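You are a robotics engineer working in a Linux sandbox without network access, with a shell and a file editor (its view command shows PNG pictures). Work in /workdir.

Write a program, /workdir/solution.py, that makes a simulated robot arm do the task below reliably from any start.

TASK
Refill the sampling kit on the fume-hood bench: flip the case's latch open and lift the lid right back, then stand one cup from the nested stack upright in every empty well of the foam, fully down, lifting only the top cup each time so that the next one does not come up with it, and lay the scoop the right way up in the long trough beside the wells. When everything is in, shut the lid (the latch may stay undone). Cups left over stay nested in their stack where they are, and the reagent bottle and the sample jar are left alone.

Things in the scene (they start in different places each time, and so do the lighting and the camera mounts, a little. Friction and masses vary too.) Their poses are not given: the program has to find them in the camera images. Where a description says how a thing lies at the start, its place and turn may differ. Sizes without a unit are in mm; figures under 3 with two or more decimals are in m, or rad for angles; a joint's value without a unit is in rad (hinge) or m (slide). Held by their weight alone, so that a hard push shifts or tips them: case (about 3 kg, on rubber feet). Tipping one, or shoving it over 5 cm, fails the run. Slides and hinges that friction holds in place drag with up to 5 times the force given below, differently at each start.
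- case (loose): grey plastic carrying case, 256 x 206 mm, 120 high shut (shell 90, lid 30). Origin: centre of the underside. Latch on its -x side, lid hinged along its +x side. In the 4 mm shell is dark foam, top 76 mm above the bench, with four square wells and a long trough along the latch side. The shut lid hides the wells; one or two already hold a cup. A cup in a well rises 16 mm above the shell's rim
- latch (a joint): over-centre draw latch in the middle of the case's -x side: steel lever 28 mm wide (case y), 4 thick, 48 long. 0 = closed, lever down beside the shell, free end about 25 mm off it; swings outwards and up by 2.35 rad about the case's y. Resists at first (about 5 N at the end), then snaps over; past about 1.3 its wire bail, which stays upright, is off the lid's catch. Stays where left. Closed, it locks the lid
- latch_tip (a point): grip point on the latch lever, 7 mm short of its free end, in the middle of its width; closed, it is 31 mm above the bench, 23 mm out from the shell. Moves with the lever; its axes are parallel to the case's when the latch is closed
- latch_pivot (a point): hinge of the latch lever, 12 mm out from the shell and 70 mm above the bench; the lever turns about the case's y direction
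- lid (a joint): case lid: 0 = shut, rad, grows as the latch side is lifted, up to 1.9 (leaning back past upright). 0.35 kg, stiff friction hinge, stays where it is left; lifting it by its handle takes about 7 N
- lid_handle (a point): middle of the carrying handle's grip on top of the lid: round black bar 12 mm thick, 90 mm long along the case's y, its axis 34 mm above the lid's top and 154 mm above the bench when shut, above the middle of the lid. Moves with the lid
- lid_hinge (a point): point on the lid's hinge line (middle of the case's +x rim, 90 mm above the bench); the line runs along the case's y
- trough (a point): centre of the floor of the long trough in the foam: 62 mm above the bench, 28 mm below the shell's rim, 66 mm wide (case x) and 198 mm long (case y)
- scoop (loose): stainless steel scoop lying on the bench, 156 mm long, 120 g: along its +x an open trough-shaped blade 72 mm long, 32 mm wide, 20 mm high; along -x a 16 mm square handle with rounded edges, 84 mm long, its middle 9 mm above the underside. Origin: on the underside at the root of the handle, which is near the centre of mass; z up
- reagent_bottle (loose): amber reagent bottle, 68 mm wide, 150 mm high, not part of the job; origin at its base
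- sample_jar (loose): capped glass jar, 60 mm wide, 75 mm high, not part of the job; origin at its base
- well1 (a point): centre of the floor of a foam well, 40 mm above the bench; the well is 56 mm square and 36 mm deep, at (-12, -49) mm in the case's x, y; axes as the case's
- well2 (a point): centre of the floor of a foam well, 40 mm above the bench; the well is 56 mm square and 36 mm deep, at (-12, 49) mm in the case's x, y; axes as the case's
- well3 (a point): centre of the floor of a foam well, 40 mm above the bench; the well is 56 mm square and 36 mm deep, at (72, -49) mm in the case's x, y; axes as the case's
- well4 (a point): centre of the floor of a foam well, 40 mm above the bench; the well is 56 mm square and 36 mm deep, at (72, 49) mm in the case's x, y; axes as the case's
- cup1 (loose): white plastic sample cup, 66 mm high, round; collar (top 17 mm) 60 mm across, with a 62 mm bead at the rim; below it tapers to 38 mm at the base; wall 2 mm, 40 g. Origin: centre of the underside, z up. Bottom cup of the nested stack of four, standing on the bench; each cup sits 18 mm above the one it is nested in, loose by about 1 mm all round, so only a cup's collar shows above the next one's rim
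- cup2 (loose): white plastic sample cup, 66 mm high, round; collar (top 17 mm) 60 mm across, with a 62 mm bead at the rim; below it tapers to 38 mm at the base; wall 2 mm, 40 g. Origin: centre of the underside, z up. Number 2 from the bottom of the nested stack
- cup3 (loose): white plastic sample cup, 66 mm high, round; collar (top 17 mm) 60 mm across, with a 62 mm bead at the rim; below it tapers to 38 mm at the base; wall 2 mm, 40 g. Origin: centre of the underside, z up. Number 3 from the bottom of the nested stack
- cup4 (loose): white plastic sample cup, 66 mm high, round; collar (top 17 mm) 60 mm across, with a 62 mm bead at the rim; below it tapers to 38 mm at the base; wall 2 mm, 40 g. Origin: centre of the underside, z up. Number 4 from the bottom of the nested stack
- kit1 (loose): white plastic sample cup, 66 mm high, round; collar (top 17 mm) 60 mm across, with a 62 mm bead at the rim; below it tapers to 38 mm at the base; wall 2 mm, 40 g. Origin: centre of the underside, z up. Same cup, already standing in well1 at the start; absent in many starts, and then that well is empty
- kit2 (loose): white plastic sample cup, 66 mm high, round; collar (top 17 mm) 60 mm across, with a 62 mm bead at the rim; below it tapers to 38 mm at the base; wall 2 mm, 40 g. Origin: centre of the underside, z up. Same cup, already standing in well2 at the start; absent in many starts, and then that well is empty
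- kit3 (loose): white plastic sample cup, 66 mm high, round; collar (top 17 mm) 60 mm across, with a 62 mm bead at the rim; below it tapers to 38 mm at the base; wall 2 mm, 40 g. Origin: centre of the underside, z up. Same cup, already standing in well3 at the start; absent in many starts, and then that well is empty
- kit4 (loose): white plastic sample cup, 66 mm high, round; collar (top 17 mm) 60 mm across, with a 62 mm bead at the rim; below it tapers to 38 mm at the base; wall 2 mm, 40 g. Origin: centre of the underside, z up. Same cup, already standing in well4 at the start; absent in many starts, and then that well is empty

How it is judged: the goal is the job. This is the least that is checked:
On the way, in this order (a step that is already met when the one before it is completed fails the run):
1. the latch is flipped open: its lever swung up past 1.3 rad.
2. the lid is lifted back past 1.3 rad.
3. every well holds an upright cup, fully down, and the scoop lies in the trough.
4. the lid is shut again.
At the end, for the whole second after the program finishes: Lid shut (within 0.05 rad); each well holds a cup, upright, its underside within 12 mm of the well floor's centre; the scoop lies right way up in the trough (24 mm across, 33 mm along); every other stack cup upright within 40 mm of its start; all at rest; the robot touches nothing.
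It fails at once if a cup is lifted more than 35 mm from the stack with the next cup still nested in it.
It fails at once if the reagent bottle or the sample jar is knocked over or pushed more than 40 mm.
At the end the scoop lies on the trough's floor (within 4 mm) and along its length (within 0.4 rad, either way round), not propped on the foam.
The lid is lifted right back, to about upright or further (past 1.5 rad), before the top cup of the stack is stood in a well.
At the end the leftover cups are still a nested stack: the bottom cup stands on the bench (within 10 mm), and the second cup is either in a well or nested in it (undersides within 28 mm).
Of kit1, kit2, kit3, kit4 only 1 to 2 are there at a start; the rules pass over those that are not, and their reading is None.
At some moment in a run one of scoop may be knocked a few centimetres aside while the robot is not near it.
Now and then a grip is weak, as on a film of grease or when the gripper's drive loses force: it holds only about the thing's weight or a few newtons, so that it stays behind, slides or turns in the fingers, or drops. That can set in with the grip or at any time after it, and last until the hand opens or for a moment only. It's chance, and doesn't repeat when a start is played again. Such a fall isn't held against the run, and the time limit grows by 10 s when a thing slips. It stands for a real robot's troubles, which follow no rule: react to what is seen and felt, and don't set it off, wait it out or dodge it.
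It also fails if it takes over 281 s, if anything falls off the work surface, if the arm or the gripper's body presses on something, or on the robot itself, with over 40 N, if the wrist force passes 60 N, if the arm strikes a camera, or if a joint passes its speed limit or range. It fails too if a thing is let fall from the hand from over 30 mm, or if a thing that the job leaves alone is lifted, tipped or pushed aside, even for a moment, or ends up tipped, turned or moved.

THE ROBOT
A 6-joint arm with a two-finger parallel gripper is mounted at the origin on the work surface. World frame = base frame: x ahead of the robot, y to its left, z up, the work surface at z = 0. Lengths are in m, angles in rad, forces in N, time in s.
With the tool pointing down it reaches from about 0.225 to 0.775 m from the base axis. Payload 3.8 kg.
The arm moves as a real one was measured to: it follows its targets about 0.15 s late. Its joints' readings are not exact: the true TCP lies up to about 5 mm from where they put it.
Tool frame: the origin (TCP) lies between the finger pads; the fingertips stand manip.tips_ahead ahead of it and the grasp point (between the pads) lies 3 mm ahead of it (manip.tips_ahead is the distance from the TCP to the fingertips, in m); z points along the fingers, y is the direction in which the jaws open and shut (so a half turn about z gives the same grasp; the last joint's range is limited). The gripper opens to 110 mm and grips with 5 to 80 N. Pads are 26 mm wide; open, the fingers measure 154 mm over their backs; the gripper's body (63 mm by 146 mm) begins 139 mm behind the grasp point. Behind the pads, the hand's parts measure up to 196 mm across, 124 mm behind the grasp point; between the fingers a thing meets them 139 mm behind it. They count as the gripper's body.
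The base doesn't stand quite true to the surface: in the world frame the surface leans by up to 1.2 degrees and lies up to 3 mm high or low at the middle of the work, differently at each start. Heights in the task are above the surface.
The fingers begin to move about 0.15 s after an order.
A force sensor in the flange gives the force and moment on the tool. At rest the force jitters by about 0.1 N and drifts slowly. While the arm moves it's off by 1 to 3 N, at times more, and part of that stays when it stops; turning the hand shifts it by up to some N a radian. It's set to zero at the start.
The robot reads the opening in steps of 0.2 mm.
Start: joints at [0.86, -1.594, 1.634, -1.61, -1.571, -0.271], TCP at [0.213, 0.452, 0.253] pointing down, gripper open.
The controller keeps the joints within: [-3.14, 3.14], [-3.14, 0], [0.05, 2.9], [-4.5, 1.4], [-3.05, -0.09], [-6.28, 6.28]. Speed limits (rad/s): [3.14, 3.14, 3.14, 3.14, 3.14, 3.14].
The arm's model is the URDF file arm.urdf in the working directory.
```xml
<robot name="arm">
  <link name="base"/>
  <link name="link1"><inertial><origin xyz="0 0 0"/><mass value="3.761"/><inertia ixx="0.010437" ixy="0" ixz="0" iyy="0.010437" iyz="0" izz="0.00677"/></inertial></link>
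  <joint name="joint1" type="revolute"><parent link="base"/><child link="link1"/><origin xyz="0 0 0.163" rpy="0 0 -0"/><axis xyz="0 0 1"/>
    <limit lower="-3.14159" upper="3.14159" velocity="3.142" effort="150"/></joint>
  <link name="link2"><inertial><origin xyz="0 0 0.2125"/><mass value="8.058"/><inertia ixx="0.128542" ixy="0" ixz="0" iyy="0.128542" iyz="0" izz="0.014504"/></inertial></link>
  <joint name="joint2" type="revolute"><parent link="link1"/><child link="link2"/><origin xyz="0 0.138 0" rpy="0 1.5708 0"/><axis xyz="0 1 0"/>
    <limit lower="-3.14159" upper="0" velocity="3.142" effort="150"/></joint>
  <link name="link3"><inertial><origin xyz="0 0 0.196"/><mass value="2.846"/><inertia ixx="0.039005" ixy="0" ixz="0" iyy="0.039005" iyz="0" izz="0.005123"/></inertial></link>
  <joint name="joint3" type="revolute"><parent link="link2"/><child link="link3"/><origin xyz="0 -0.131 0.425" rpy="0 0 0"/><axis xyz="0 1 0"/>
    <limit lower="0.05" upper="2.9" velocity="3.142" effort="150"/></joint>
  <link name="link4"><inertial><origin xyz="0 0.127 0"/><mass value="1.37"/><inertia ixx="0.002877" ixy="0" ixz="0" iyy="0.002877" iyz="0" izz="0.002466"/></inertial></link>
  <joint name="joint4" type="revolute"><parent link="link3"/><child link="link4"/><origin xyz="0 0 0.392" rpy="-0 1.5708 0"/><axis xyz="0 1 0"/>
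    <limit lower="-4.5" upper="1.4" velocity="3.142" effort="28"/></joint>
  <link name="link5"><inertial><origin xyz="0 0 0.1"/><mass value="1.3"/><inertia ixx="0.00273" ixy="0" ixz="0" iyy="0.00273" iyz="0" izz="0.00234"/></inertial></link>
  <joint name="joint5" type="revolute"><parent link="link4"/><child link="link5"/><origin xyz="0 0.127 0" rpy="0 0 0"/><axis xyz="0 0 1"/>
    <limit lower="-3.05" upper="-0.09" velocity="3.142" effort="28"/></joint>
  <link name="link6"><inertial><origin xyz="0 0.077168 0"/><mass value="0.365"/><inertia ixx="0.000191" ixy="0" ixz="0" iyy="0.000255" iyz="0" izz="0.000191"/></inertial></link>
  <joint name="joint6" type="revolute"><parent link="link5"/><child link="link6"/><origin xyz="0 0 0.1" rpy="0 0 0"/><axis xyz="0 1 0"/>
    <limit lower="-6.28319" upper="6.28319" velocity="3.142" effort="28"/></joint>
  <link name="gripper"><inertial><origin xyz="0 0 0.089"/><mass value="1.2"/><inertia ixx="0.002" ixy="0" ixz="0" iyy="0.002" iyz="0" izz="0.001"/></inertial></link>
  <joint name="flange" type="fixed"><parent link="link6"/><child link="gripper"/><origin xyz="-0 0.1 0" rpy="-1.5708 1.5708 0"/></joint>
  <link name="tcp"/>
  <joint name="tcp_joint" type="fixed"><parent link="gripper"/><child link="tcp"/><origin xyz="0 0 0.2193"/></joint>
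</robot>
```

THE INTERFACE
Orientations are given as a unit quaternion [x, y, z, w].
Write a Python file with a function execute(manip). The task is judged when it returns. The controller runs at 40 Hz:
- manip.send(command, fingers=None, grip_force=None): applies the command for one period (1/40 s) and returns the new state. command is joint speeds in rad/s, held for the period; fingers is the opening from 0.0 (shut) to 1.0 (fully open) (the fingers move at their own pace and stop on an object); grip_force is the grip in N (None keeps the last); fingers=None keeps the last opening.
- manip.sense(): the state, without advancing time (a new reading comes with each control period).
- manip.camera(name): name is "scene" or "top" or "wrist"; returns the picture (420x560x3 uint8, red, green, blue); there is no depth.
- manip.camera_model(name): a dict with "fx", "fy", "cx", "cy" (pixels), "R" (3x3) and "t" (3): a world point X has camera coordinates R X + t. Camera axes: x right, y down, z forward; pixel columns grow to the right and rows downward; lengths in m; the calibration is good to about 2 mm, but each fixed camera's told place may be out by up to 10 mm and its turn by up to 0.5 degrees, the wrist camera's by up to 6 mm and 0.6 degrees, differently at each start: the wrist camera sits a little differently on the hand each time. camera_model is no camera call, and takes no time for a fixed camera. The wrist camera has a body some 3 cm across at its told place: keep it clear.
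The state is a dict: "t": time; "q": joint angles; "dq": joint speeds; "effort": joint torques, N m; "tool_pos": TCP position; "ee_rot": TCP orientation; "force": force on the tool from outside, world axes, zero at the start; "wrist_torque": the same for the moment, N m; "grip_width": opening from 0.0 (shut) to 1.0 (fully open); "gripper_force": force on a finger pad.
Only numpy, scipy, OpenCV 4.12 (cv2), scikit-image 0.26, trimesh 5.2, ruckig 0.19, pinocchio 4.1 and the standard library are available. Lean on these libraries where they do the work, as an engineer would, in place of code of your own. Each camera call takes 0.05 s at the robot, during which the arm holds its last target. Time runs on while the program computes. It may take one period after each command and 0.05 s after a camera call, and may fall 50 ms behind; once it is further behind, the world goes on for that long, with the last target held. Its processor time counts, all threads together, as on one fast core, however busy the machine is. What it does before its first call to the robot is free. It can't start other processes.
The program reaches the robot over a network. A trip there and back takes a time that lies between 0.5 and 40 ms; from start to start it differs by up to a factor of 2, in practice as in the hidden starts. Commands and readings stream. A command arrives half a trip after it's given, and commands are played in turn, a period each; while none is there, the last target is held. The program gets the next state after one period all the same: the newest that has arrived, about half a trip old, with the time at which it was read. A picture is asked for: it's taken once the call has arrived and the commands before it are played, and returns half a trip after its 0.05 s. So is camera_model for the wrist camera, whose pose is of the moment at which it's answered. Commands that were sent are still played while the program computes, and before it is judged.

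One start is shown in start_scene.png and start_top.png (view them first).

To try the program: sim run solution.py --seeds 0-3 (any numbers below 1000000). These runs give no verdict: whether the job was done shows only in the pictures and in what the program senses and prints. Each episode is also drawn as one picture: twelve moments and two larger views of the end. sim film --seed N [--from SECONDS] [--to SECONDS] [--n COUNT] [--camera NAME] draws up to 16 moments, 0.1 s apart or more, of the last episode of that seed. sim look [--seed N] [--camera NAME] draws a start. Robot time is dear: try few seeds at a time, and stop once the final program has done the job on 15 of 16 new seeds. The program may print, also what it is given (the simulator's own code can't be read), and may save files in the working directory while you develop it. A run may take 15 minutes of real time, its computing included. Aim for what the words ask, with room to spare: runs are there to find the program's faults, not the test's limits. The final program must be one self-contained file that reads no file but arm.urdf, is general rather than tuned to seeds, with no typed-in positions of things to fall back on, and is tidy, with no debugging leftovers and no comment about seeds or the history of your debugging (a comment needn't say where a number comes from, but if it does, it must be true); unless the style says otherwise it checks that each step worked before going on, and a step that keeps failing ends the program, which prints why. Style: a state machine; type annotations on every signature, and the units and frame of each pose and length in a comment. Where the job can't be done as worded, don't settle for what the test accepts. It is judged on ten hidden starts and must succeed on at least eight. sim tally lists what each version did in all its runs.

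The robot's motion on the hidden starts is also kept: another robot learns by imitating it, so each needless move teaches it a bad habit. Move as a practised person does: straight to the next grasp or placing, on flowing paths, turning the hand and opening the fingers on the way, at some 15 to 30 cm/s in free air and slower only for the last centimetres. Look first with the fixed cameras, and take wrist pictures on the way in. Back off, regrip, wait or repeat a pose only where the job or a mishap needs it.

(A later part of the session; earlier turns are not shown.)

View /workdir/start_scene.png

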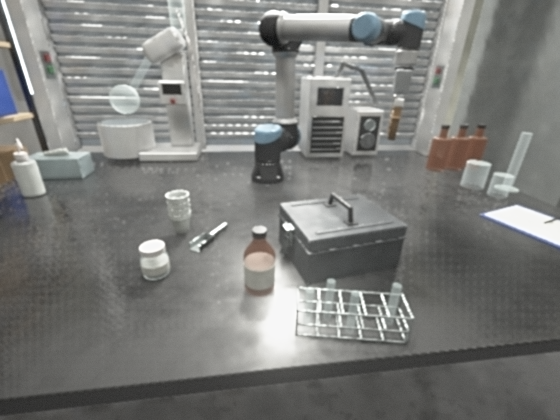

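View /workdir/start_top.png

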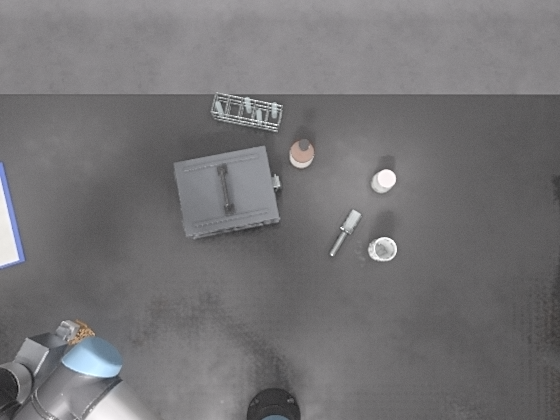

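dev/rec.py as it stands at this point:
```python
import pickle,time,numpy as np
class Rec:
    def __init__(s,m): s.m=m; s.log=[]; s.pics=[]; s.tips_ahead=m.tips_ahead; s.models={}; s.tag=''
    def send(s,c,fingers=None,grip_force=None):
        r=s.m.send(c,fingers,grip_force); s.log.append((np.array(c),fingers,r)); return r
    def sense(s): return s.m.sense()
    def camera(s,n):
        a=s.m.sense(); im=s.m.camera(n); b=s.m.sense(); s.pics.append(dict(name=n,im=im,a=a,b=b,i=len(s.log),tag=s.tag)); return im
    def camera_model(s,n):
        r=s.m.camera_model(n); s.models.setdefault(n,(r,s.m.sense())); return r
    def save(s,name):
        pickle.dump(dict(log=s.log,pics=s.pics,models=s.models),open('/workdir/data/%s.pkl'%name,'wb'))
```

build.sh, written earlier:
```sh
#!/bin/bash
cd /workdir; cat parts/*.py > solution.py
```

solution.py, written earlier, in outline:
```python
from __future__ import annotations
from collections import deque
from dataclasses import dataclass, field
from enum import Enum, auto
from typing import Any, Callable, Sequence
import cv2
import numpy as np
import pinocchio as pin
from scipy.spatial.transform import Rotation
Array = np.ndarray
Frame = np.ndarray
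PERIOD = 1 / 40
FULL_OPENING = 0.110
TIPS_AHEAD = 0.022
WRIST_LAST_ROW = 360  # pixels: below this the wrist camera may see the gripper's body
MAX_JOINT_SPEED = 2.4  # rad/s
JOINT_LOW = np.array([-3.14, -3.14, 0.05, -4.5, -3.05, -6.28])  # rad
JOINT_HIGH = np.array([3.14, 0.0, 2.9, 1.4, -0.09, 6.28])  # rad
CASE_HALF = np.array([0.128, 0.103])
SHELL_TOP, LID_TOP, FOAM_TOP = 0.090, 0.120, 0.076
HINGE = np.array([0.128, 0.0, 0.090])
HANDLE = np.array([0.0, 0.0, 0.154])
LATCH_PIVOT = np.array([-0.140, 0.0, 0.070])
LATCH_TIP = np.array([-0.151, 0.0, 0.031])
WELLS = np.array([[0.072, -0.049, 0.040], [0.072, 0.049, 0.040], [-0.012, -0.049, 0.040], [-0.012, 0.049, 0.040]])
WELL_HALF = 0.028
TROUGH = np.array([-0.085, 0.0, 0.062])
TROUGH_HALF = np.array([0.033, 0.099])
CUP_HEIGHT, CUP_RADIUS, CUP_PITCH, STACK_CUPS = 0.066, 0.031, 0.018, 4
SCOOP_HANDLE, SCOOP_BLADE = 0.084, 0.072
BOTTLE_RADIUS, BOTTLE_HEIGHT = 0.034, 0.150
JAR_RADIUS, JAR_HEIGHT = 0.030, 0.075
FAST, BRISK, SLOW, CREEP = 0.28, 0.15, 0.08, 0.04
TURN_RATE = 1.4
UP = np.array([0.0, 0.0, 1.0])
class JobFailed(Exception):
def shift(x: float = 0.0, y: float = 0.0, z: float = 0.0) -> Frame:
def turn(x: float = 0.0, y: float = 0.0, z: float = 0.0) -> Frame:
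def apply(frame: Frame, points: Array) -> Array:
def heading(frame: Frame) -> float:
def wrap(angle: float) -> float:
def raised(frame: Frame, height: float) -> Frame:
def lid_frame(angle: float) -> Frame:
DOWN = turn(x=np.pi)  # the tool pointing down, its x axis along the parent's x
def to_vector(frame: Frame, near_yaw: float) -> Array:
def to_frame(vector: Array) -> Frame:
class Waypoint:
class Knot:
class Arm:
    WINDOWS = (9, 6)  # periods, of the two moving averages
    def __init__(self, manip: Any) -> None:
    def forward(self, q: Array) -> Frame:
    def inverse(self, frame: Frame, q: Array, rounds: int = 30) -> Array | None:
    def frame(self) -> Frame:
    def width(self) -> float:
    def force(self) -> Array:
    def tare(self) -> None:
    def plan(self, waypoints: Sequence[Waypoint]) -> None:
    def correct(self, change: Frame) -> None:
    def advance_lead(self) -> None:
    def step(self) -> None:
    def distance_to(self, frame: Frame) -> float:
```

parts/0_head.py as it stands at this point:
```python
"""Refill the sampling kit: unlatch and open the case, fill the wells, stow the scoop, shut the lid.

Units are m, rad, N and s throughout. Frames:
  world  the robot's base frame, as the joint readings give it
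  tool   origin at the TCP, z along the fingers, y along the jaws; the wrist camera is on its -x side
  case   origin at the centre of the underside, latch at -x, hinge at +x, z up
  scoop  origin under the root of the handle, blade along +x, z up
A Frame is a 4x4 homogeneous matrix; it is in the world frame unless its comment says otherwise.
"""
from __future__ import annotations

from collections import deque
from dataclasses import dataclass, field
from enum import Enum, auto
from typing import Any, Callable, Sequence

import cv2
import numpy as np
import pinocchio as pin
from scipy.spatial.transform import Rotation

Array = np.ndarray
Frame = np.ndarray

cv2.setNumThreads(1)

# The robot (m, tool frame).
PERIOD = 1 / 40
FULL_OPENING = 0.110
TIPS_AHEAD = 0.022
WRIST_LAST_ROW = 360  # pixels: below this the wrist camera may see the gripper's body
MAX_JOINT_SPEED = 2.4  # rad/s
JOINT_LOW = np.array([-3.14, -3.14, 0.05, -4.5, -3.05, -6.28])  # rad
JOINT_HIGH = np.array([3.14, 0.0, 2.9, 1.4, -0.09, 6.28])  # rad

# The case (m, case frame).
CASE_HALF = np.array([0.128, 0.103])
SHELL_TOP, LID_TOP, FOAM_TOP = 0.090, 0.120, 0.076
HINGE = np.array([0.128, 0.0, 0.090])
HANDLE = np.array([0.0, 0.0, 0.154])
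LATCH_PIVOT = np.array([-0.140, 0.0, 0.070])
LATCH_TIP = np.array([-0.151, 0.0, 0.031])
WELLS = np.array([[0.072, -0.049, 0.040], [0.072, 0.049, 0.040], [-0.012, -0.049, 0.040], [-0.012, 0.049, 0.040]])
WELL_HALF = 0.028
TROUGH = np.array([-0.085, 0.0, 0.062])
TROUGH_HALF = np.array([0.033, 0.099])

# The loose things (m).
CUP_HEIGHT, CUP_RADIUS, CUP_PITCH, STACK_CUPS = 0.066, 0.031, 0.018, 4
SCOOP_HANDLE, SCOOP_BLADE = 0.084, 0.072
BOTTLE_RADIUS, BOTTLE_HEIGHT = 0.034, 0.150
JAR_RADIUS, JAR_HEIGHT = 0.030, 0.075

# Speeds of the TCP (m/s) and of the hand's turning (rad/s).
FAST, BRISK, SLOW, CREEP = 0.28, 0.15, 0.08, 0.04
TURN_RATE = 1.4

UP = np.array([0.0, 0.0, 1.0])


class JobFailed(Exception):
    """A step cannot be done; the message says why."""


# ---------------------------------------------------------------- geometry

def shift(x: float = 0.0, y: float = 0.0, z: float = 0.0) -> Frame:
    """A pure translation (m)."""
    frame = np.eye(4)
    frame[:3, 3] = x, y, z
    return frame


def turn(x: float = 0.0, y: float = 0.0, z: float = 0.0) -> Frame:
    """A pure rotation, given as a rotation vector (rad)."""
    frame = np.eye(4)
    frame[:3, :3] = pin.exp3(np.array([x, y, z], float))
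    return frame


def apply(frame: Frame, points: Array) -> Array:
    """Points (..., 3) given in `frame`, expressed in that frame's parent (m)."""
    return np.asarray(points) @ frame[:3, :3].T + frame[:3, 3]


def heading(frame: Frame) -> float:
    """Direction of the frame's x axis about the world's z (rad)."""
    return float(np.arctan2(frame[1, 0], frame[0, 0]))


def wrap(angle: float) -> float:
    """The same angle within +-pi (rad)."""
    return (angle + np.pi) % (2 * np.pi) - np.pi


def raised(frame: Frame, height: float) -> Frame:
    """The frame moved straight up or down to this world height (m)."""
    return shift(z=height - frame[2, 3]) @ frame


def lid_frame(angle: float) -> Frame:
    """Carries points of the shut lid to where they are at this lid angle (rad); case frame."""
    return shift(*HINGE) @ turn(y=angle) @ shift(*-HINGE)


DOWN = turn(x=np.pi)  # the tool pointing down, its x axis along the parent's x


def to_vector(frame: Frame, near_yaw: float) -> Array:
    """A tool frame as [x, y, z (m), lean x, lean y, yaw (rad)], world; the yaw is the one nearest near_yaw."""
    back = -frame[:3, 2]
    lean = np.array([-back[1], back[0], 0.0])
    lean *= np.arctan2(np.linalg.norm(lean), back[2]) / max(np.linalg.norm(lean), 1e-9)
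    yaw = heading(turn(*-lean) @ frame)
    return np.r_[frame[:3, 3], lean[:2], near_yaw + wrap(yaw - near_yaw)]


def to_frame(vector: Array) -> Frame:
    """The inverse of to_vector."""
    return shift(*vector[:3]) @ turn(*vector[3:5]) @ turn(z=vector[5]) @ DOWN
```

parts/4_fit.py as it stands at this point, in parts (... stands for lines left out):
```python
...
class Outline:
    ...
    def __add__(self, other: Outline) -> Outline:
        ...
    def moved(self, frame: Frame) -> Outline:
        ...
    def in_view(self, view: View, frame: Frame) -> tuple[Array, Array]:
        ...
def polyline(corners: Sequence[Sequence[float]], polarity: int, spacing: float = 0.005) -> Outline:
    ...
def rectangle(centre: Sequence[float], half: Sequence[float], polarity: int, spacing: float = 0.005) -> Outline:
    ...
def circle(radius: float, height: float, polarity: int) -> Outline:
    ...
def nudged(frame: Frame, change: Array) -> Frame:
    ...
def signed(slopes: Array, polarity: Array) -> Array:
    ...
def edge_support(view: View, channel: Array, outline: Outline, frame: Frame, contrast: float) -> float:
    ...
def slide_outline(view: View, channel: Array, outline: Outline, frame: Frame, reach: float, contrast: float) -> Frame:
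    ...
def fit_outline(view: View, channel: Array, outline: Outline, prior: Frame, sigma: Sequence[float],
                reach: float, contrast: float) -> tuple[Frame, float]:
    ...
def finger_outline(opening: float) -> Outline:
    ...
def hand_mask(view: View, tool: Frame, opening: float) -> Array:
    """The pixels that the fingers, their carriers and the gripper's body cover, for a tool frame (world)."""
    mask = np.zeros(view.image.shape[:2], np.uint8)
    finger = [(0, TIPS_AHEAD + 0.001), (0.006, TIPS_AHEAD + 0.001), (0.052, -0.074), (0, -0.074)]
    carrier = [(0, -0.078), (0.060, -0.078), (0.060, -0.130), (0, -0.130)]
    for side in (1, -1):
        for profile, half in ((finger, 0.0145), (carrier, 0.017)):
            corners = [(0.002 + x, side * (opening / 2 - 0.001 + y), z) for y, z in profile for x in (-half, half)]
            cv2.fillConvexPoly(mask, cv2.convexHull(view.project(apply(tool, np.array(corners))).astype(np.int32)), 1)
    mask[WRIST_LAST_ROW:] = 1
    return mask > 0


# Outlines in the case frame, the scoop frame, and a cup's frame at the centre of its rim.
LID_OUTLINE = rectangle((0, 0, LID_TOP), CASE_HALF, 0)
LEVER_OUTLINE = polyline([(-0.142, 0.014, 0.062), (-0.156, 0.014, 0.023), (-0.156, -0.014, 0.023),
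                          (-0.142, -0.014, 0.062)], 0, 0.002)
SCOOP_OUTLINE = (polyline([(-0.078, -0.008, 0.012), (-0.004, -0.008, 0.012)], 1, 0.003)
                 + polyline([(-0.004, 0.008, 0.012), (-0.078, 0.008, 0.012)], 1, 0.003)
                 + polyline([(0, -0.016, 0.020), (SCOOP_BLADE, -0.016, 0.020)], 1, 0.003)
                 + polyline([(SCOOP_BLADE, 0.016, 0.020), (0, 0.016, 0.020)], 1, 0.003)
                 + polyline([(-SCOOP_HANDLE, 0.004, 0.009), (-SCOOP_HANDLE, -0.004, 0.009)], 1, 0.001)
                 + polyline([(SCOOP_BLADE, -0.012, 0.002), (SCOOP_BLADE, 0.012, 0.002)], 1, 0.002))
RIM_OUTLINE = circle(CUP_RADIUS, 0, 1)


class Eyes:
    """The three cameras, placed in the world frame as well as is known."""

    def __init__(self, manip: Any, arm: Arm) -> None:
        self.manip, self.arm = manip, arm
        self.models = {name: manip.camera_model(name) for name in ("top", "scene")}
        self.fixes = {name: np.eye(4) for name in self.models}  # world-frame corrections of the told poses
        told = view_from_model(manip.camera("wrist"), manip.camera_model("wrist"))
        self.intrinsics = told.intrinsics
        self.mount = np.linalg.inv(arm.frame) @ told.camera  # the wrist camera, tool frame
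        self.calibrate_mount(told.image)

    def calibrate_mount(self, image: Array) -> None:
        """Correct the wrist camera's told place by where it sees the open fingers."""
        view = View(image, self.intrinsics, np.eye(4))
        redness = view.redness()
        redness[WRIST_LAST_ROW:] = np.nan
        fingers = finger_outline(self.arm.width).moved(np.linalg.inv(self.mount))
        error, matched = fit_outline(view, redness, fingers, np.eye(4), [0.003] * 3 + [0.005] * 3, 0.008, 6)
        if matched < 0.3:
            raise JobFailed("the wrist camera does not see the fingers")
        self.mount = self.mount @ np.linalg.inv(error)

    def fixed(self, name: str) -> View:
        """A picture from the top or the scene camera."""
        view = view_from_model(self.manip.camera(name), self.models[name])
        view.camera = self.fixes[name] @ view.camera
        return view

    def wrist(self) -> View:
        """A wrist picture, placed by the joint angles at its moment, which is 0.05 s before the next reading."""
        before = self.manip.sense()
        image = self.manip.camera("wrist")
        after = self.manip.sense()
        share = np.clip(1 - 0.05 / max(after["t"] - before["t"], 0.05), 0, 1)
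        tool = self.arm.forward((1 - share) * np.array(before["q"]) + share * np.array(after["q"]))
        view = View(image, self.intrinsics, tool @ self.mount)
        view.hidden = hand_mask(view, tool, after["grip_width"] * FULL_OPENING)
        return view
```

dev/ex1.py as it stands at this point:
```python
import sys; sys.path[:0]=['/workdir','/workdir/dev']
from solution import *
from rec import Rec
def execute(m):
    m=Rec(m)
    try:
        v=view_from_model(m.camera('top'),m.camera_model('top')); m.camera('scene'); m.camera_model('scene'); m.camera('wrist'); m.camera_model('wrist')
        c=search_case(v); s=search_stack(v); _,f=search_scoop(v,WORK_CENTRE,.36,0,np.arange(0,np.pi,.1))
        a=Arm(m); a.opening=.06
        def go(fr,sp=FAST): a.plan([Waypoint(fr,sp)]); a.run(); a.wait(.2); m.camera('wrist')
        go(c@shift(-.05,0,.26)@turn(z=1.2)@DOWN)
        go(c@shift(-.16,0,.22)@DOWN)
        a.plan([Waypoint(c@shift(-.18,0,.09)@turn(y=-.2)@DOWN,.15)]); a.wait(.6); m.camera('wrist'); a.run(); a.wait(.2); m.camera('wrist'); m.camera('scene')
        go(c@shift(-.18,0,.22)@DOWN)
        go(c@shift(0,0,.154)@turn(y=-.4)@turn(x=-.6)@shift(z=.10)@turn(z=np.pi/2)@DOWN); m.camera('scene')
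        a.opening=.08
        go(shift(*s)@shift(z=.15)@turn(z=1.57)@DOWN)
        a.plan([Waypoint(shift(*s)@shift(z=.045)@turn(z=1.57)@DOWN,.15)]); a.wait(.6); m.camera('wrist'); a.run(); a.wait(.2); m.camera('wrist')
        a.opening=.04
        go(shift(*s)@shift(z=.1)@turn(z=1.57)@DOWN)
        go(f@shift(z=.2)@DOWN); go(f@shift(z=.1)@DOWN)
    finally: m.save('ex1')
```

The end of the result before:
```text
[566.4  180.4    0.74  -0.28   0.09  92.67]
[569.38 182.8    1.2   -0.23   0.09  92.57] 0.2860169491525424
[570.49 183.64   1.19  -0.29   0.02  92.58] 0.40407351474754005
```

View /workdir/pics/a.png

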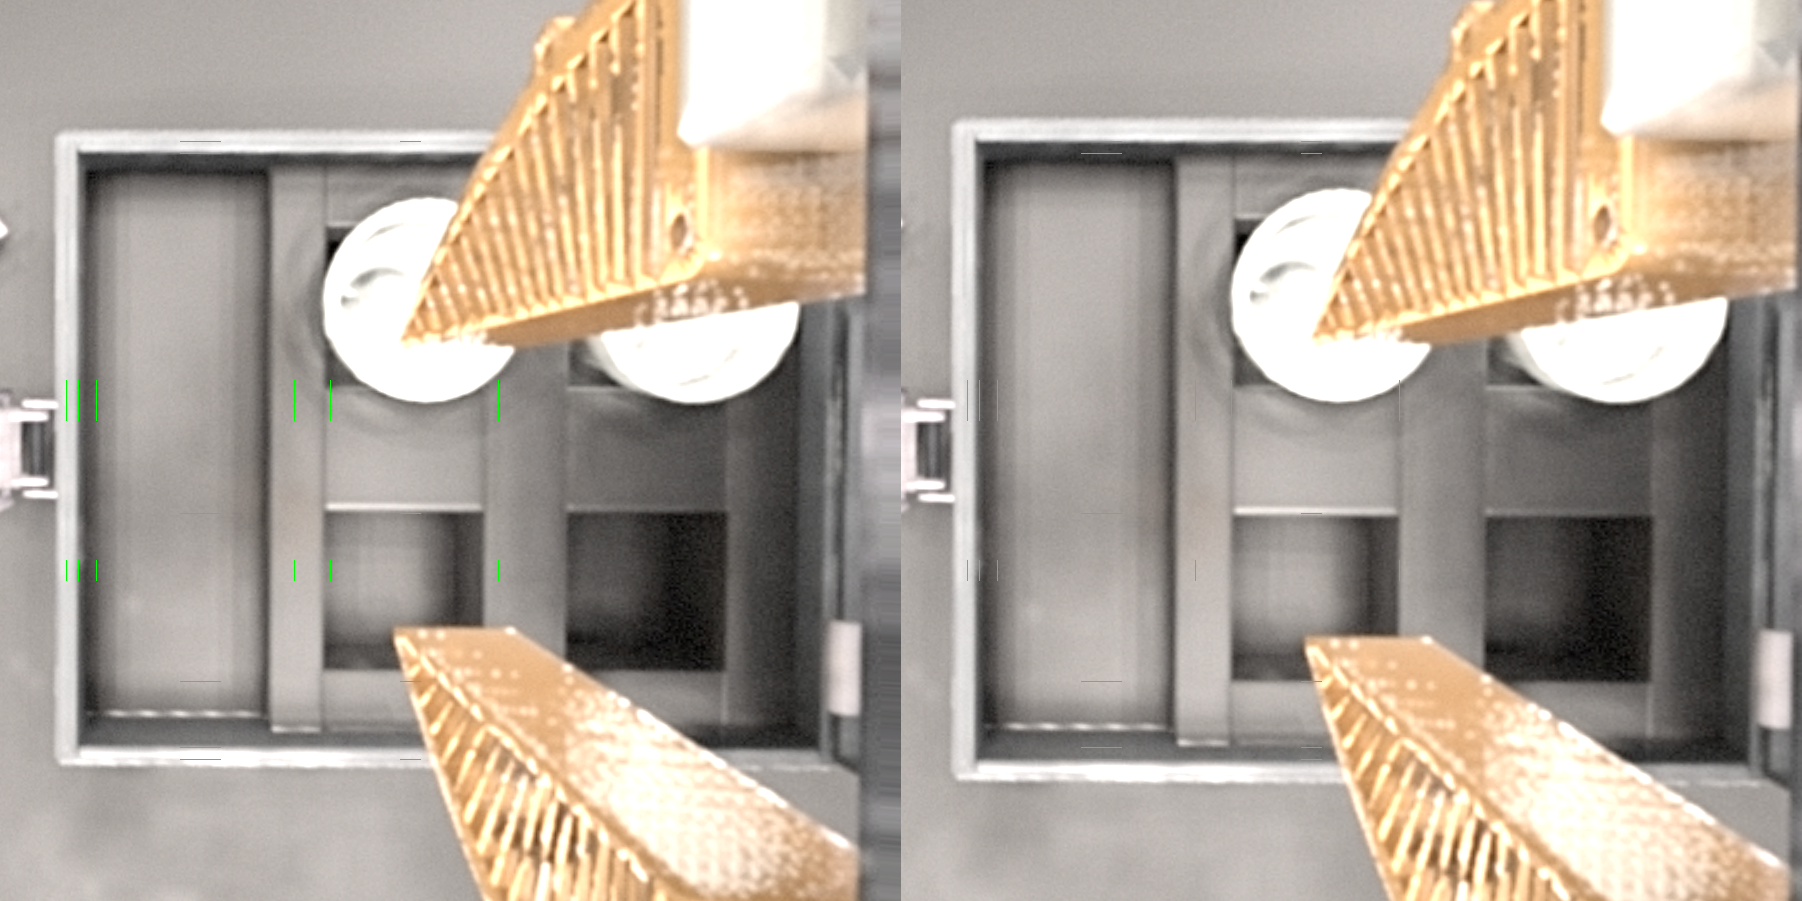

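```bash
cd /workdir; python3 - <<'E'
def sub(f,a,b):
    s=open(f).read(); assert a in s,(f,a); open(f,'w').write(s.replace(a,b))
sub('parts/0_head.py','TROUGH = np.array([-0.085','TROUGH = np.array([-0.091')
sub('parts/0_head.py','''class JobFailed(Exception):
    """A step cannot be done; the message says why."""
''','''class JobFailed(Exception):
    """The job cannot go on; the message says why."""


class StepFailed(Exception):
    """One try at a step went wrong; the message says how."""
''')
sub('parts/4_fit.py','''RIM_OUTLINE = circle(CUP_RADIUS, 0, 1)
''','''RIM_OUTLINE = circle(CUP_RADIUS, 0, 1)


def lever_frame(angle: float) -> Frame:
    """Carries points of the closed lever to where they are at this latch angle (rad); case frame."""
    return shift(*LATCH_PIVOT) @ turn(y=angle) @ shift(*-LATCH_PIVOT)


def interior_outline(filled: Sequence[bool]) -> Outline:
    """The open case's rim, trough, empty wells and cups; case frame."""
    foam_edge = TROUGH[0] + TROUGH_HALF[0]
    outline = (rectangle((0, 0, SHELL_TOP), CASE_HALF - 0.004, -1)
               + polyline([(foam_edge, -0.09, FOAM_TOP), (foam_edge, 0.09, FOAM_TOP)], -1))
    for well, has_cup in zip(WELLS, filled):
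        if has_cup:
            rim = RIM_OUTLINE.moved(shift(*well) @ shift(z=CUP_HEIGHT))
            outline += Outline(rim.points[::3], rim.tangents[::3], rim.polarity[::3])
        else:
            outline += rectangle((*well[:2], FOAM_TOP), (WELL_HALF, WELL_HALF), -1)
    return outline


def lid_outline(view: View, lid: Frame) -> Outline:
    """The lid's top and the two sides of its handle bar, for the shut lid's frame carried to `lid` (world)."""
    sight = apply(np.linalg.inv(lid), view.camera[:3, 3]) - HANDLE
    across = np.cross([0, 1, 0], sight)
    across *= 0.006 / np.linalg.norm(across)
    ends = np.array([[0, -0.042, 0], [0, 0.042, 0]])
    return LID_OUTLINE + polyline(HANDLE + across + ends, 1, 0.003) + polyline(HANDLE - across - ends, 1, 0.003)


def hide(view: View, points: Array) -> None:
    """Mark the convex hull of these points (m, world) as hidden in a wrist view."""
    mask = view.hidden.astype(np.uint8)
    cv2.fillConvexPoly(mask, cv2.convexHull(view.project(points).astype(np.int32)), 1)
    view.hidden = mask > 0
''')
E
cat > parts/5_grasps.py <<'E'


# ---------------------------------------------------------------- grasps and clearance

def hand_points(opening: float) -> Array:
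    """Points on the fingers, their carriers, the body and the camera at this opening (m); tool frame."""
    points = [(-0.080, 0.016, -0.200), (-0.065, 0.016, -0.185)]
    points += [(x, y, -0.136) for x in (-0.032, 0, 0.032) for y in np.linspace(-0.073, 0.073, 7)]
    for z in np.linspace(TIPS_AHEAD, -0.128, 11):
        thickness = min(0.004 + 0.46 * (TIPS_AHEAD - z), 0.045)
        points += [(x, side * (opening / 2 + y), z) for x in (-0.013, 0, 0.013) for y in (0, thickness) for side in (1, -1)]
    return np.array(points)


@dataclass
class Post:
    """An upright cylinder that the hand must not touch."""
    centre: Array  # m, world x and y
    radius: float  # m
    height: float  # m, world z of its top

    def distance(self, points: Array) -> Array:
        """Distance (m) to each of the world points (n, 3), negative inside."""
        gaps = np.c_[np.linalg.norm(points[:, :2] - self.centre, axis=1) - self.radius, points[:, 2] - self.height]
        return np.linalg.norm(np.maximum(gaps, 0), axis=1) + np.minimum(gaps.max(axis=1), 0)


@dataclass
class Block:
    """A box that the hand must not touch."""
    frame: Frame  # at its centre, world
    half: Sequence[float]  # m

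    def distance(self, points: Array) -> Array:
        """Distance (m) to each of the world points (n, 3), negative inside."""
        gaps = np.abs(apply(np.linalg.inv(self.frame), points)) - self.half
        return np.linalg.norm(np.maximum(gaps, 0), axis=1) + np.minimum(gaps.max(axis=1), 0)


def clearance(tools: Sequence[Frame], hand: Array, obstacles: Sequence[Post | Block]) -> float:
    """The least distance (m) between the obstacles and the hand's points (tool frame) at these tool frames (world)."""
    points = np.vstack([apply(tool, hand) for tool in tools])
    return min(float(obstacle.distance(points).min()) for obstacle in obstacles)


def first_clear(options: Sequence[Any], clearance_of: Callable[[Any], float], enough: float) -> tuple[Any, float]:
    """The first option with `enough` clearance (m), or else the one with most; and its clearance."""
    tried = []
    for option in options:
        tried.append((option, clearance_of(option)))
        if tried[-1][1] >= enough:
            break
    return max(tried, key=lambda item: item[1])


def backed(tool: Frame, distance: float) -> Frame:
    """The tool frame drawn back along its fingers (m)."""
    return tool @ shift(z=-distance)


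def lever_grasp(angle: float, roll: float) -> Frame:
    """Tool frame (case frame) that pinches the lever by its width at this latch angle, leaning clear of the bail.

    The hand keeps its orientation and the lever turns between the pads; roll (rad) leans the hand sideways.
    """
    pinch = apply(lever_frame(angle), LATCH_PIVOT + 0.91 * (LATCH_TIP - LATCH_PIVOT))
    return shift(*pinch) @ turn(x=roll) @ shift(-0.006, 0, 0.010) @ turn(y=-0.22) @ DOWN


@dataclass
class LidGrip:
    """How the hand holds the handle. The bar rolls between the pads, so the hand turns less than the lid."""
    widest: float  # rad, the lid angle to open to
    lean: float  # rad, of the hand along the bar towards the robot, which saves reach
    side: int  # +1 if the robot is on the case's +y side, else -1

    def grasp(self, angle: float) -> Frame:
        """Tool frame (case frame) at this lid angle (rad)."""
        lag = np.interp(angle, [0, self.widest], [0.44, 1.05])
        return (lid_frame(angle) @ shift(*HANDLE) @ turn(y=-lag) @ turn(x=-self.side * self.lean)
                @ turn(z=self.side * np.pi / 2) @ DOWN @ shift(z=-0.003))

    def detour(self) -> Frame:
        """Tool frame (case frame) beside the open lid's near top corner, between its two faces."""
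        return shift(0.16, self.side * 0.155, 0.34) @ turn(x=-self.side * 0.2) @ turn(z=self.side * 1.4) @ DOWN


def scoop_grasp(along: float, pitch: float, roll: float, way: float) -> Frame:
    """Tool frame (scoop frame) on the handle, `along` m from its root; pitch, roll and way (0 or pi) in rad."""
    lowest = 0.004 + 0.013 * abs(np.sin(pitch)) + 0.017 * abs(np.sin(roll))
    return shift(-along, 0, lowest) @ turn(x=roll) @ turn(y=pitch) @ turn(z=way) @ DOWN @ shift(z=-TIPS_AHEAD)
E
cat > parts/6_job.py <<'E'


# ---------------------------------------------------------------- the job

class Step(Enum):
    """The states of the job."""
    SURVEY = auto()
    UNLATCH = auto()
    OPEN_LID = auto()
    FETCH_CUP = auto()
    PLACE_CUP = auto()
    FETCH_SCOOP = auto()
    PLACE_SCOOP = auto()
    SHUT_LID = auto()
    DONE = auto()


MAX_TRIES = 4
LATCH_OPEN = 1.95  # rad
CUP_GRIP_DEPTH = 0.011  # m of collar between the pads; the next cup's rim is CUP_PITCH down


class Job:
    """The state machine. Each step returns the next one, and leaves its retreat for that step to flow out of."""

    def __init__(self, manip: Any) -> None:
        self.arm = Arm(manip)
        self.eyes = Eyes(manip, self.arm)
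        self.retreat: list[Waypoint] = []
        self.case = np.eye(4)  # case frame, world
        self.case_in_top = np.eye(4)  # the same, as the top camera's told pose gives it
        self.case_sighted = False
        self.stack = np.eye(4)  # at the centre of the top cup's rim, world
        self.scoop = np.eye(4)  # scoop frame, world
        self.bystanders: list[Post] = []
        self.lid_grip = LidGrip(0.0, 0.0, 1)
        self.latch_angle = 0.0  # rad
        self.lid_angle = 0.0  # rad
        self.filled = [False] * len(WELLS)
        self.held = np.eye(4)  # frame of the thing in the hand, tool frame

    def run(self) -> None:
        """Do the steps until the job is done or one of them keeps failing."""
        handlers = {Step.SURVEY: self.survey, Step.UNLATCH: self.unlatch, Step.OPEN_LID: self.open_lid,
                    Step.FETCH_CUP: self.fetch_cup, Step.PLACE_CUP: self.place_cup,
                    Step.FETCH_SCOOP: self.fetch_scoop, Step.PLACE_SCOOP: self.place_scoop,
                    Step.SHUT_LID: self.shut_lid}
        step = Step.SURVEY
        while step is not Step.DONE:
            try:
                step = handlers[step]()
                DBG(self, 'next', step.name)
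            except StepFailed as failure:
                raise JobFailed(f"{step.name}: {failure}")

    # ---- shared moves

    def set_out(self, waypoints: Sequence[Waypoint]) -> None:
        """Start along the pending retreat and on through these waypoints."""
        self.arm.plan(self.retreat + list(waypoints))
        self.retreat = []

    def sight(self, goal: Frame, distance: float, locate: Callable[[View], Frame | None], what: str,
              abort: Callable[[], bool] = lambda: False) -> Frame:
        """Take a wrist picture in passing, `distance` m short of goal (world), and steer by it.

        locate gives the rigid change (world) from where the thing was thought to be to where it is, or None.
        """
        self.arm.run(lambda: abort() or self.arm.distance_to(goal) < distance)
        if abort():
            raise StepFailed(f"the grip was lost on the way to {what}")
        change = locate(self.eyes.wrist())
        if change is None:
            rest = list(self.arm.path)
            self.arm.halt()
            self.arm.run()
            change = locate(self.eyes.wrist())
            if change is None:
                raise StepFailed(f"{what} is not to be seen")
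            self.arm.path.extend(rest)
        DBG(self, what, (change @ goal - goal)[:3, 3] * 1e3)
        self.arm.correct(change)
        return change

    def arrive(self, goal: Frame, limit: float, what: str, abort: Callable[[], bool] = lambda: False) -> None:
        """Finish the path to goal (world), stopping if the last 6 cm bring a force over `limit` N."""
        self.arm.run(lambda: abort() or self.arm.distance_to(goal) < 0.06)
        self.arm.tare()
        if self.arm.run(lambda: abort() or np.linalg.norm(self.arm.force) > limit, within=0.004):
            self.arm.halt()
            DBG(self, 'stop', self.arm.force, self.arm.distance_to(goal))
            raise StepFailed(f"the grip was lost at {what}" if abort() else f"something is in the way at {what}")

    def grip(self, size: float, force: float, what: str) -> None:
        """Close the fingers with this force (N) and check that they meet a thing of this size (m)."""
        self.arm.move_fingers(0.0, force)
        DBG(self, 'grip', what, self.arm.width * 1e3, self.arm.force)
        if not self.holds(size):
            raise StepFailed(f"the fingers closed to {self.arm.width * 1000:.0f} mm on {what}")

    def holds(self, size: float) -> bool:
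        """Whether the gap between the soft pads fits a thing of this size (m)."""
        return size - 0.007 < self.arm.width < size + 0.004

    def obstacles(self, with_stack: bool = True) -> list[Post | Block]:
        """What the hand must keep clear of while the case is open."""
        stack = [Post(self.stack[:2, 3], CUP_RADIUS, self.stack[2, 3])] if with_stack else []
        return [*self.bystanders, *stack, Block(self.case @ shift(z=SHELL_TOP / 2), (0.132, 0.107, SHELL_TOP / 2)),
                Block(self.case @ shift(-0.156, 0, 0.095), (0.028, 0.022, 0.035))]

    def cruise_height(self, start: Frame, end: Frame, hang: float, radius: float) -> float:
        """TCP height (m, world) for going from start to end with a load of this radius hanging this far below (m)."""
        line = np.linspace(start[:3, 3], end[:3, 3], 12)[:, :2]
        tops = [post.height for post in self.bystanders
                if np.linalg.norm(line - post.centre, axis=1).min() < post.radius + radius + 0.02]
        return max([self.case[2, 3] + 0.13, *tops]) + 0.02 + hang

    # ---- looking

    def refit_case(self, view: View, outline: Outline, sigma: Sequence[float], reach: float, needed: float) -> Frame | None:
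        """Fit an outline (case frame) to a wrist view and move the case to it; returns the change (world)."""
        case, matched = fit_outline(view, view.log_grey(), outline, self.case, sigma, reach, 0.07)
        DBG(self, 'case fit', matched)
        if matched < needed:
            return None
        change, self.case = case @ np.linalg.inv(self.case), case
        return change

    def sight_shut_case(self, view: View) -> Frame | None:
        """First close look at the case; it also shows how far out the top camera's told pose is."""
        change = self.refit_case(view, lid_outline(view, self.case), [0.01, 0.01, 0.005, 0.01, 0.01, 0.02], 0.025, 0.25)
        if change is not None:
            fix = shift(*apply(self.case, HANDLE) - apply(self.case_in_top, HANDLE))
            self.eyes.fixes["top"] = fix
            self.stack, self.scoop = fix @ self.stack, fix @ self.scoop
            for post in self.bystanders:
                post.centre = post.centre + fix[:2, 3]
            self.case_sighted = True
        return change

    def sight_interior(self, view: View) -> Frame | None:
        """Refit the open case, which opening the lid may have shifted."""
        return self.refit_case(view, interior_outline(self.filled), [0.006, 0.006, 0.002, 0.004, 0.004, 0.02], 0.015, 0.15)

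    def sight_stack(self, view: View) -> Frame | None:
        """Refit the top cup's rim, whose size in the picture gives its height."""
        rim, matched = fit_outline(view, view.light(), RIM_OUTLINE, self.stack, [0.01, 0.01, 0.015, 1e-4, 1e-4, 1e-4], 0.025, 0.5)
        DBG(self, 'rim fit', matched, rim[:3, 3])
        if matched < 0.4:
            return None
        change, self.stack = shift(*(rim - self.stack)[:3, 3]), shift(*rim[:3, 3])
        return change

    def sight_scoop(self, view: View) -> Frame | None:
        """Refit the scoop."""
        scoop, matched = fit_outline(view, view.log_grey(), SCOOP_OUTLINE, self.scoop,
                                     [0.008, 0.008, 0.003, 1e-3, 1e-3, 0.06], 0.015, 0.15)
        DBG(self, 'scoop fit', matched, scoop[:3, 3])
        if matched < 0.35:
            return None
        change, self.scoop = scoop @ np.linalg.inv(self.scoop), scoop
        return change

    def count_cups(self) -> None:
        """See in the top picture which wells hold a cup."""
        top = self.eyes.fixed("top")
        grey = top.log_grey()
        foam = np.percentile(top.rectify(grey, self.case @ shift(z=FOAM_TOP), 0.004, 22), 30)
        levels = [np.median(top.rectify(grey, self.case @ shift(*well) @ shift(z=CUP_HEIGHT), 0.004, 5)) - foam
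                  for well in WELLS]
        DBG(self, 'wells', np.array(levels))
        self.filled = [level > 0.45 for level in levels]

    def find_scoop(self) -> None:
        """Find the scoop anew in the top picture, since it may have been knocked aside."""
        top = self.eyes.fixed("top")
        score, scoop = search_scoop(top, self.scoop[:2, 3], 0.1, self.scoop[2, 3], np.arange(0, np.pi, 0.1))
        DBG(self, 'scoop top', score, (scoop - self.scoop)[:3, 3] * 1e3, heading(scoop) - heading(self.scoop))
        if score > 0.7:
            self.scoop = scoop

    # ---- the steps

    def survey(self) -> Step:
        """Find everything in the top picture."""
        top = self.eyes.fixed("top")
        self.case = self.case_in_top = fit_outline(top, top.log_grey(), LID_OUTLINE, search_case(top),
                                                   [0.01, 0.01, 1e-4, 1e-4, 1e-4, 0.05], 0.006, 0.08)[0]
        self.stack = shift(*search_stack(top))
        score, self.scoop = search_scoop(top, WORK_CENTRE, 0.36, 0.0, np.arange(0, np.pi, 0.1))
        if score < 0.5:
            raise JobFailed("the scoop is not to be seen")
        bottle, jar = search_bottle(top, self.arm.frame[:3, 3])[:2], search_jar(top)[:2]
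        self.bystanders = [Post(bottle, BOTTLE_RADIUS, 0.115), Post(bottle, 0.018, BOTTLE_HEIGHT),
                           Post(jar, JAR_RADIUS, JAR_HEIGHT)]
        self.lid_grip = self.choose_lid_grip()
        return Step.UNLATCH

    def choose_lid_grip(self) -> LidGrip:
        """The widest opening that leaves the elbow bent and the gripper clear of the wrist."""
        side = 1 if np.linalg.inv(self.case)[1, 3] > 0 else -1
        for widest in (1.8, 1.72, 1.64):
            for lean in (0.25, 0.35, 0.45, 0.55, 0.62):
                grip = LidGrip(widest, lean, side)
                q = self.arm.inverse(self.case @ grip.grasp(widest), self.arm.target, 60)
                if q is not None and q[2] > (0.65 if widest > 1.7 else 0.5) and q[4] > -2.42:
                    DBG(self, grip, q)
                    return grip
        raise JobFailed("the opened lid's handle would be out of reach")

    def unlatch(self) -> Step:
        """Pinch the lever and swing it up."""
        arm, roll = self.arm, 0.0
        grasp = self.case @ lever_grasp(self.latch_angle, roll)
        side = self.lid_grip.side
        overhead = self.case @ shift(-0.03, side * 0.03, 0.26) @ turn(z=side * 1.1) @ DOWN
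        self.set_out([Waypoint(overhead, blend=0.08), Waypoint(backed(grasp, 0.15), blend=0.05, opening=0.046),
                      Waypoint(backed(grasp, 0.025), BRISK), Waypoint(grasp, SLOW)])
        grasp = self.sight(overhead, 0.06, self.sight_shut_case, "the case") @ grasp
        lever = LEVER_OUTLINE.moved(lever_frame(self.latch_angle))
        grasp = self.sight(grasp, 0.1, lambda view: self.refit_case(view, lever, [0.002, 0.002, 0.001, 1e-4, 1e-4, 1e-4], 0.004, 0.0),
                           "the latch") @ grasp
        self.arrive(grasp, 10.0, "the latch")
        self.grip(0.028, 15.0, "the latch")
        arm.plan([Waypoint(self.case @ lever_grasp(angle, roll), SLOW)
                  for angle in np.linspace(self.latch_angle, LATCH_OPEN, 20)[1:]])
        if arm.run(lambda: not self.holds(0.028) or np.linalg.norm(arm.force) > 35, within=0.003):
            arm.halt()
            raise StepFailed("the lever slipped or jammed")
        self.latch_angle = LATCH_OPEN
        arm.move_fingers(0.040, 15.0)
        self.retreat = [Waypoint(raised(to_frame(arm.lead), self.case[2, 3] + 0.21), blend=0.05)]
        return Step.OPEN_LID

    def swing_lid(self, goal: float) -> None:
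        """With the handle in the fingers, carry the lid to this angle (rad)."""
        arm = self.arm
        angles = np.linspace(self.lid_angle, goal, 25)[1:]
        arm.plan([Waypoint(self.case @ self.lid_grip.grasp(angle), BRISK if angle > 0.15 else SLOW) for angle in angles])
        if arm.run(lambda: not self.holds(0.012) or np.linalg.norm(arm.force) > 42, within=0.003):
            arm.halt()
            DBG(self, arm.force, arm.width)
            raise StepFailed("the handle slipped or the lid jammed")
        self.lid_angle = goal

    def open_lid(self) -> Step:
        """Take the handle and lift the lid right back."""
        grasp = self.case @ self.lid_grip.grasp(self.lid_angle)
        self.set_out([Waypoint(backed(grasp, 0.08), blend=0.04), Waypoint(backed(grasp, 0.02), BRISK), Waypoint(grasp, SLOW)])
        grasp = self.sight(grasp, 0.09, lambda view: self.refit_case(
            view, lid_outline(view, self.case), [0.004, 0.004, 0.003, 0.005, 0.005, 0.015], 0.01, 0.2), "the handle") @ grasp
        self.arrive(grasp, 10.0, "the handle")
        self.grip(0.012, 25.0, "the handle")
        self.swing_lid(self.lid_grip.widest)
        self.arm.move_fingers(0.028, 25.0)
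        self.retreat = [Waypoint(backed(to_frame(self.arm.lead), 0.06), BRISK, 0.03),
                        Waypoint(self.case @ self.lid_grip.detour(), blend=0.12)]
        return Step.FETCH_CUP

    def fetch_cup(self) -> Step:
        """Take the top cup by its collar, with the fingertips above the next cup's rim."""
        opening = 2 * CUP_RADIUS + 0.016
        hand, obstacles = hand_points(opening), self.obstacles(with_stack=False)
        options = [self.stack @ shift(z=TIPS_AHEAD - CUP_GRIP_DEPTH) @ turn(z=heading(self.case) + yaw) @ DOWN
                   for yaw in (0, 0.4, -0.4, 0.8, -0.8, 1.2, -1.2, 1.57)]
        grasp, room = first_clear(options, lambda tool: clearance([tool], hand, obstacles), 0.015)
        DBG(self, 'room', room)
        above = raised(grasp, max(grasp[2, 3] + 0.09, 0.2))
        self.set_out([Waypoint(above, blend=0.06, opening=opening), Waypoint(backed(grasp, 0.025), BRISK), Waypoint(grasp, SLOW)])
        grasp = self.sight(grasp, 0.11, self.sight_stack, "the stack") @ grasp
        self.arrive(grasp, 6.0, "the stack")
        self.grip(2 * CUP_RADIUS, 12.0, "the top cup")
        self.count_cups()
        self.find_scoop()
        self.held = np.linalg.inv(grasp) @ self.stack @ turn(z=heading(grasp))
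        self.stack = shift(z=-CUP_PITCH) @ self.stack
        return Step.PLACE_CUP

    def place_cup(self) -> Step:
        """Lift the cup clear, carry it over and stand it in an empty well."""
        arm = self.arm
        index = self.filled.index(False)
        seat = shift(*WELLS[index]) @ shift(z=CUP_HEIGHT)
        goal, start = self.case @ seat @ np.linalg.inv(self.held), to_frame(arm.lead)
        hang = CUP_HEIGHT + TIPS_AHEAD - CUP_GRIP_DEPTH
        height = self.cruise_height(start, goal, hang, CUP_RADIUS)
        self.set_out([Waypoint(backed(start, 0.02), SLOW), Waypoint(raised(start, height), 0.2, min(0.05, height - start[2, 3] - 0.05)),
                      Waypoint(raised(goal, height), blend=0.035), Waypoint(backed(goal, 0.04), BRISK), Waypoint(goal, SLOW)])

        def dropped() -> bool:
            return not self.holds(2 * CUP_RADIUS)

        def locate(view: View) -> Frame | None:
            rim = view.camera @ np.linalg.inv(self.eyes.mount) @ self.held
            hide(view, apply(rim, np.vstack([1.1 * RIM_OUTLINE.points, 0.7 * RIM_OUTLINE.points - CUP_HEIGHT * UP])))
            return self.sight_interior(view)

        goal = self.sight(raised(goal, height), 0.04 if WELLS[index][0] < 0 else 0.08, locate, "the well", dropped) @ goal
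        self.arrive(goal, 12.0, "the well", dropped)
        arm.wait(0.1)
        DBG(self, 'seated', arm.force)
        arm.move_fingers(2 * CUP_RADIUS + 0.014, 12.0)
        view = self.eyes.wrist()
        rim, matched = fit_outline(view, view.light(), RIM_OUTLINE, self.case @ seat, [0.005, 0.005, 0.008, 1e-4, 1e-4, 1e-4], 0.008, 0.5)
        DBG(self, 'cup in well', matched, (np.linalg.inv(self.case @ seat) @ rim)[:3, 3] * 1e3)
        self.filled[index] = True
        self.retreat = [Waypoint(raised(goal, self.case[2, 3] + 0.19), 0.22, 0.04)]
        return Step.FETCH_SCOOP if all(self.filled) else Step.FETCH_CUP

    def fetch_scoop(self) -> Step:
        """Take the scoop by its handle, close to the root."""
        opening = 0.036
        hand, obstacles = hand_points(opening), self.obstacles()
        midway = heading(self.case) + self.lid_grip.side * np.pi / 4
        way = 0.0 if abs(wrap(heading(self.scoop) - midway)) < np.pi / 2 else np.pi
        options = sorted(((along, pitch, roll) for along in (0.017, 0.035, 0.055) for pitch in (0, 0.35, -0.35)
                          for roll in (0, 0.18, -0.18, 0.35, -0.35)),
                         key=lambda option: 12 * option[0] + 0.7 * abs(option[1]) + 2 * abs(option[2]))

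        def room_for(option: tuple[float, float, float]) -> float:
            tool = self.scoop @ scoop_grasp(*option, way)
            return clearance([tool, backed(tool, 0.04), backed(tool, 0.08)], hand, obstacles)

        (along, pitch, roll), room = first_clear(options, room_for, 0.012)
        DBG(self, 'scoop grasp', along, pitch, roll, way, room)
        grasp = self.scoop @ scoop_grasp(along, pitch, roll, way)
        self.set_out([Waypoint(backed(grasp, 0.17), blend=0.06, opening=opening), Waypoint(backed(grasp, 0.025), 0.18), Waypoint(grasp, SLOW)])
        grasp = self.sight(grasp, 0.125, self.sight_scoop, "the scoop") @ grasp
        self.arrive(grasp, 10.0, "the scoop")
        self.grip(0.016, 30.0, "the scoop")
        self.count_cups()
        self.held = np.linalg.inv(scoop_grasp(along, pitch, 0.0, way))
        return Step.PLACE_SCOOP

    def place_scoop(self) -> Step:
        """Carry the scoop over and lay it on the trough's floor."""
        arm = self.arm
        start = to_frame(arm.lead)
        yaw = self.lid_grip.side * np.pi / 2 * np.sign(self.held[0, 0])
        seat = shift(*TROUGH) @ shift(0.002, 0, 0.001) @ turn(z=yaw) @ shift((SCOOP_HANDLE - SCOOP_BLADE) / 2)
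        goal = self.case @ seat @ np.linalg.inv(self.held)
        height = self.cruise_height(start, goal, 0.03, 0.12)
        self.set_out([Waypoint(backed(start, 0.015), SLOW), Waypoint(backed(start, (height - start[2, 3]) / -start[2, 2]), 0.22, 0.04),
                      Waypoint(raised(goal, height), blend=0.03), Waypoint(raised(goal, goal[2, 3] + 0.025), BRISK), Waypoint(goal, SLOW)])

        def dropped() -> bool:
            return not self.holds(0.016)

        self.arm.run(lambda: dropped() or self.arm.distance_to(raised(goal, height)) < 0.04)
        self.eyes.wrist()
        self.arrive(goal, 12.0, "the trough", dropped)
        arm.wait(0.1)
        DBG(self, 'laid', arm.force)
        arm.move_fingers(0.026, 30.0)
        view = self.eyes.wrist()
        scoop, matched = fit_outline(view, view.log_grey(), SCOOP_OUTLINE, self.case @ seat, [0.008, 0.008, 0.005, 1e-3, 1e-3, 0.06], 0.008, 0.15)
        DBG(self, 'scoop in trough', matched, (np.linalg.inv(self.case @ seat) @ scoop)[:3, 3] * 1e3)
        self.retreat = [Waypoint(raised(goal, self.case[2, 3] + 0.2), 0.22, 0.06)]
        return Step.SHUT_LID

    def shut_lid(self) -> Step:
        """Go round the lid, take the handle and bring the lid down onto the shell."""
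        arm = self.arm
        grasp = self.case @ self.lid_grip.grasp(self.lid_angle)
        self.set_out([Waypoint(self.case @ self.lid_grip.detour(), blend=0.1, opening=0.030),
                      Waypoint(backed(grasp, 0.08), blend=0.03), Waypoint(backed(grasp, 0.025), BRISK), Waypoint(grasp, SLOW)])
        arm.run(lambda: arm.distance_to(grasp) < 0.08)
        self.eyes.wrist()
        self.arrive(grasp, 12.0, "the handle")
        self.grip(0.012, 25.0, "the handle")
        self.eyes.fixed("top")
        self.swing_lid(-0.02)
        DBG(self, 'shut', arm.force)
        arm.move_fingers(0.034, 25.0)
        arm.plan([Waypoint(backed(to_frame(arm.lead), 0.07), BRISK)])
        arm.run()
        self.eyes.wrist()
        return Step.DONE


def DBG(job, *a):
    print('%6.2f' % job.arm.state['t'], *[np.round(x, 3) if isinstance(x, (float, np.ndarray)) else x for x in a])


def execute(manip: Any) -> None:
    """Entry point."""
    try:
        Job(manip).run()
    except JobFailed as failure:
        print(f"Stopped: {failure}")
E
./build.sh
cat > dev/run.py <<'E'
import sys; sys.path[:0]=['/workdir','/workdir/dev']
import solution, numpy as np
from rec import Rec
np.set_printoptions(suppress=True,precision=3)
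def execute(m):
    m=Rec(m); name='r_%d'%(abs(m.camera_model('top')['t'][0])*1e6); print(name)
    try: solution.execute(m)
    finally: m.save(name)
E
sim run dev/run.py --seeds 3
```

```text
seed 3: ran (11.24 s, 0.07 s of it while the program computed)
  peaks (forces smoothed over 0.04 s; joint_speed as a share of its limit): {'wrist_N': 43.85, 'joint_speed': 0.4}
  printed:
    r_11411
      0.00 LidGrip(widest=1.8, lean=0.25, side=1) [ 0.734 -0.899  0.992 -1.348 -2.3    0.714]
      0.00 next UNLATCH
      1.88 case fit 0.429
      1.88 the case [ 1.997  7.706 -0.004]
      3.12 case fit 0.768
      3.12 the latch [ 0.744 -0.017  0.093]
      4.29 grip the latch 25.856 [-4.196  0.144  4.046]
      5.84 next OPEN_LID
      7.29 case fit 0.245
      7.29 the handle [  0.595 -10.692  -3.805]
      8.52 grip the handle 9.061 [-5.989 19.008 29.159]
      9.94 [-11.632 -19.107  35.979] 0.009
    Stopped: OPEN_LID: the handle slipped or the lid jammed
seed 3 drawn, picture: /workdir/pics/film_27_3.png
1 run
```

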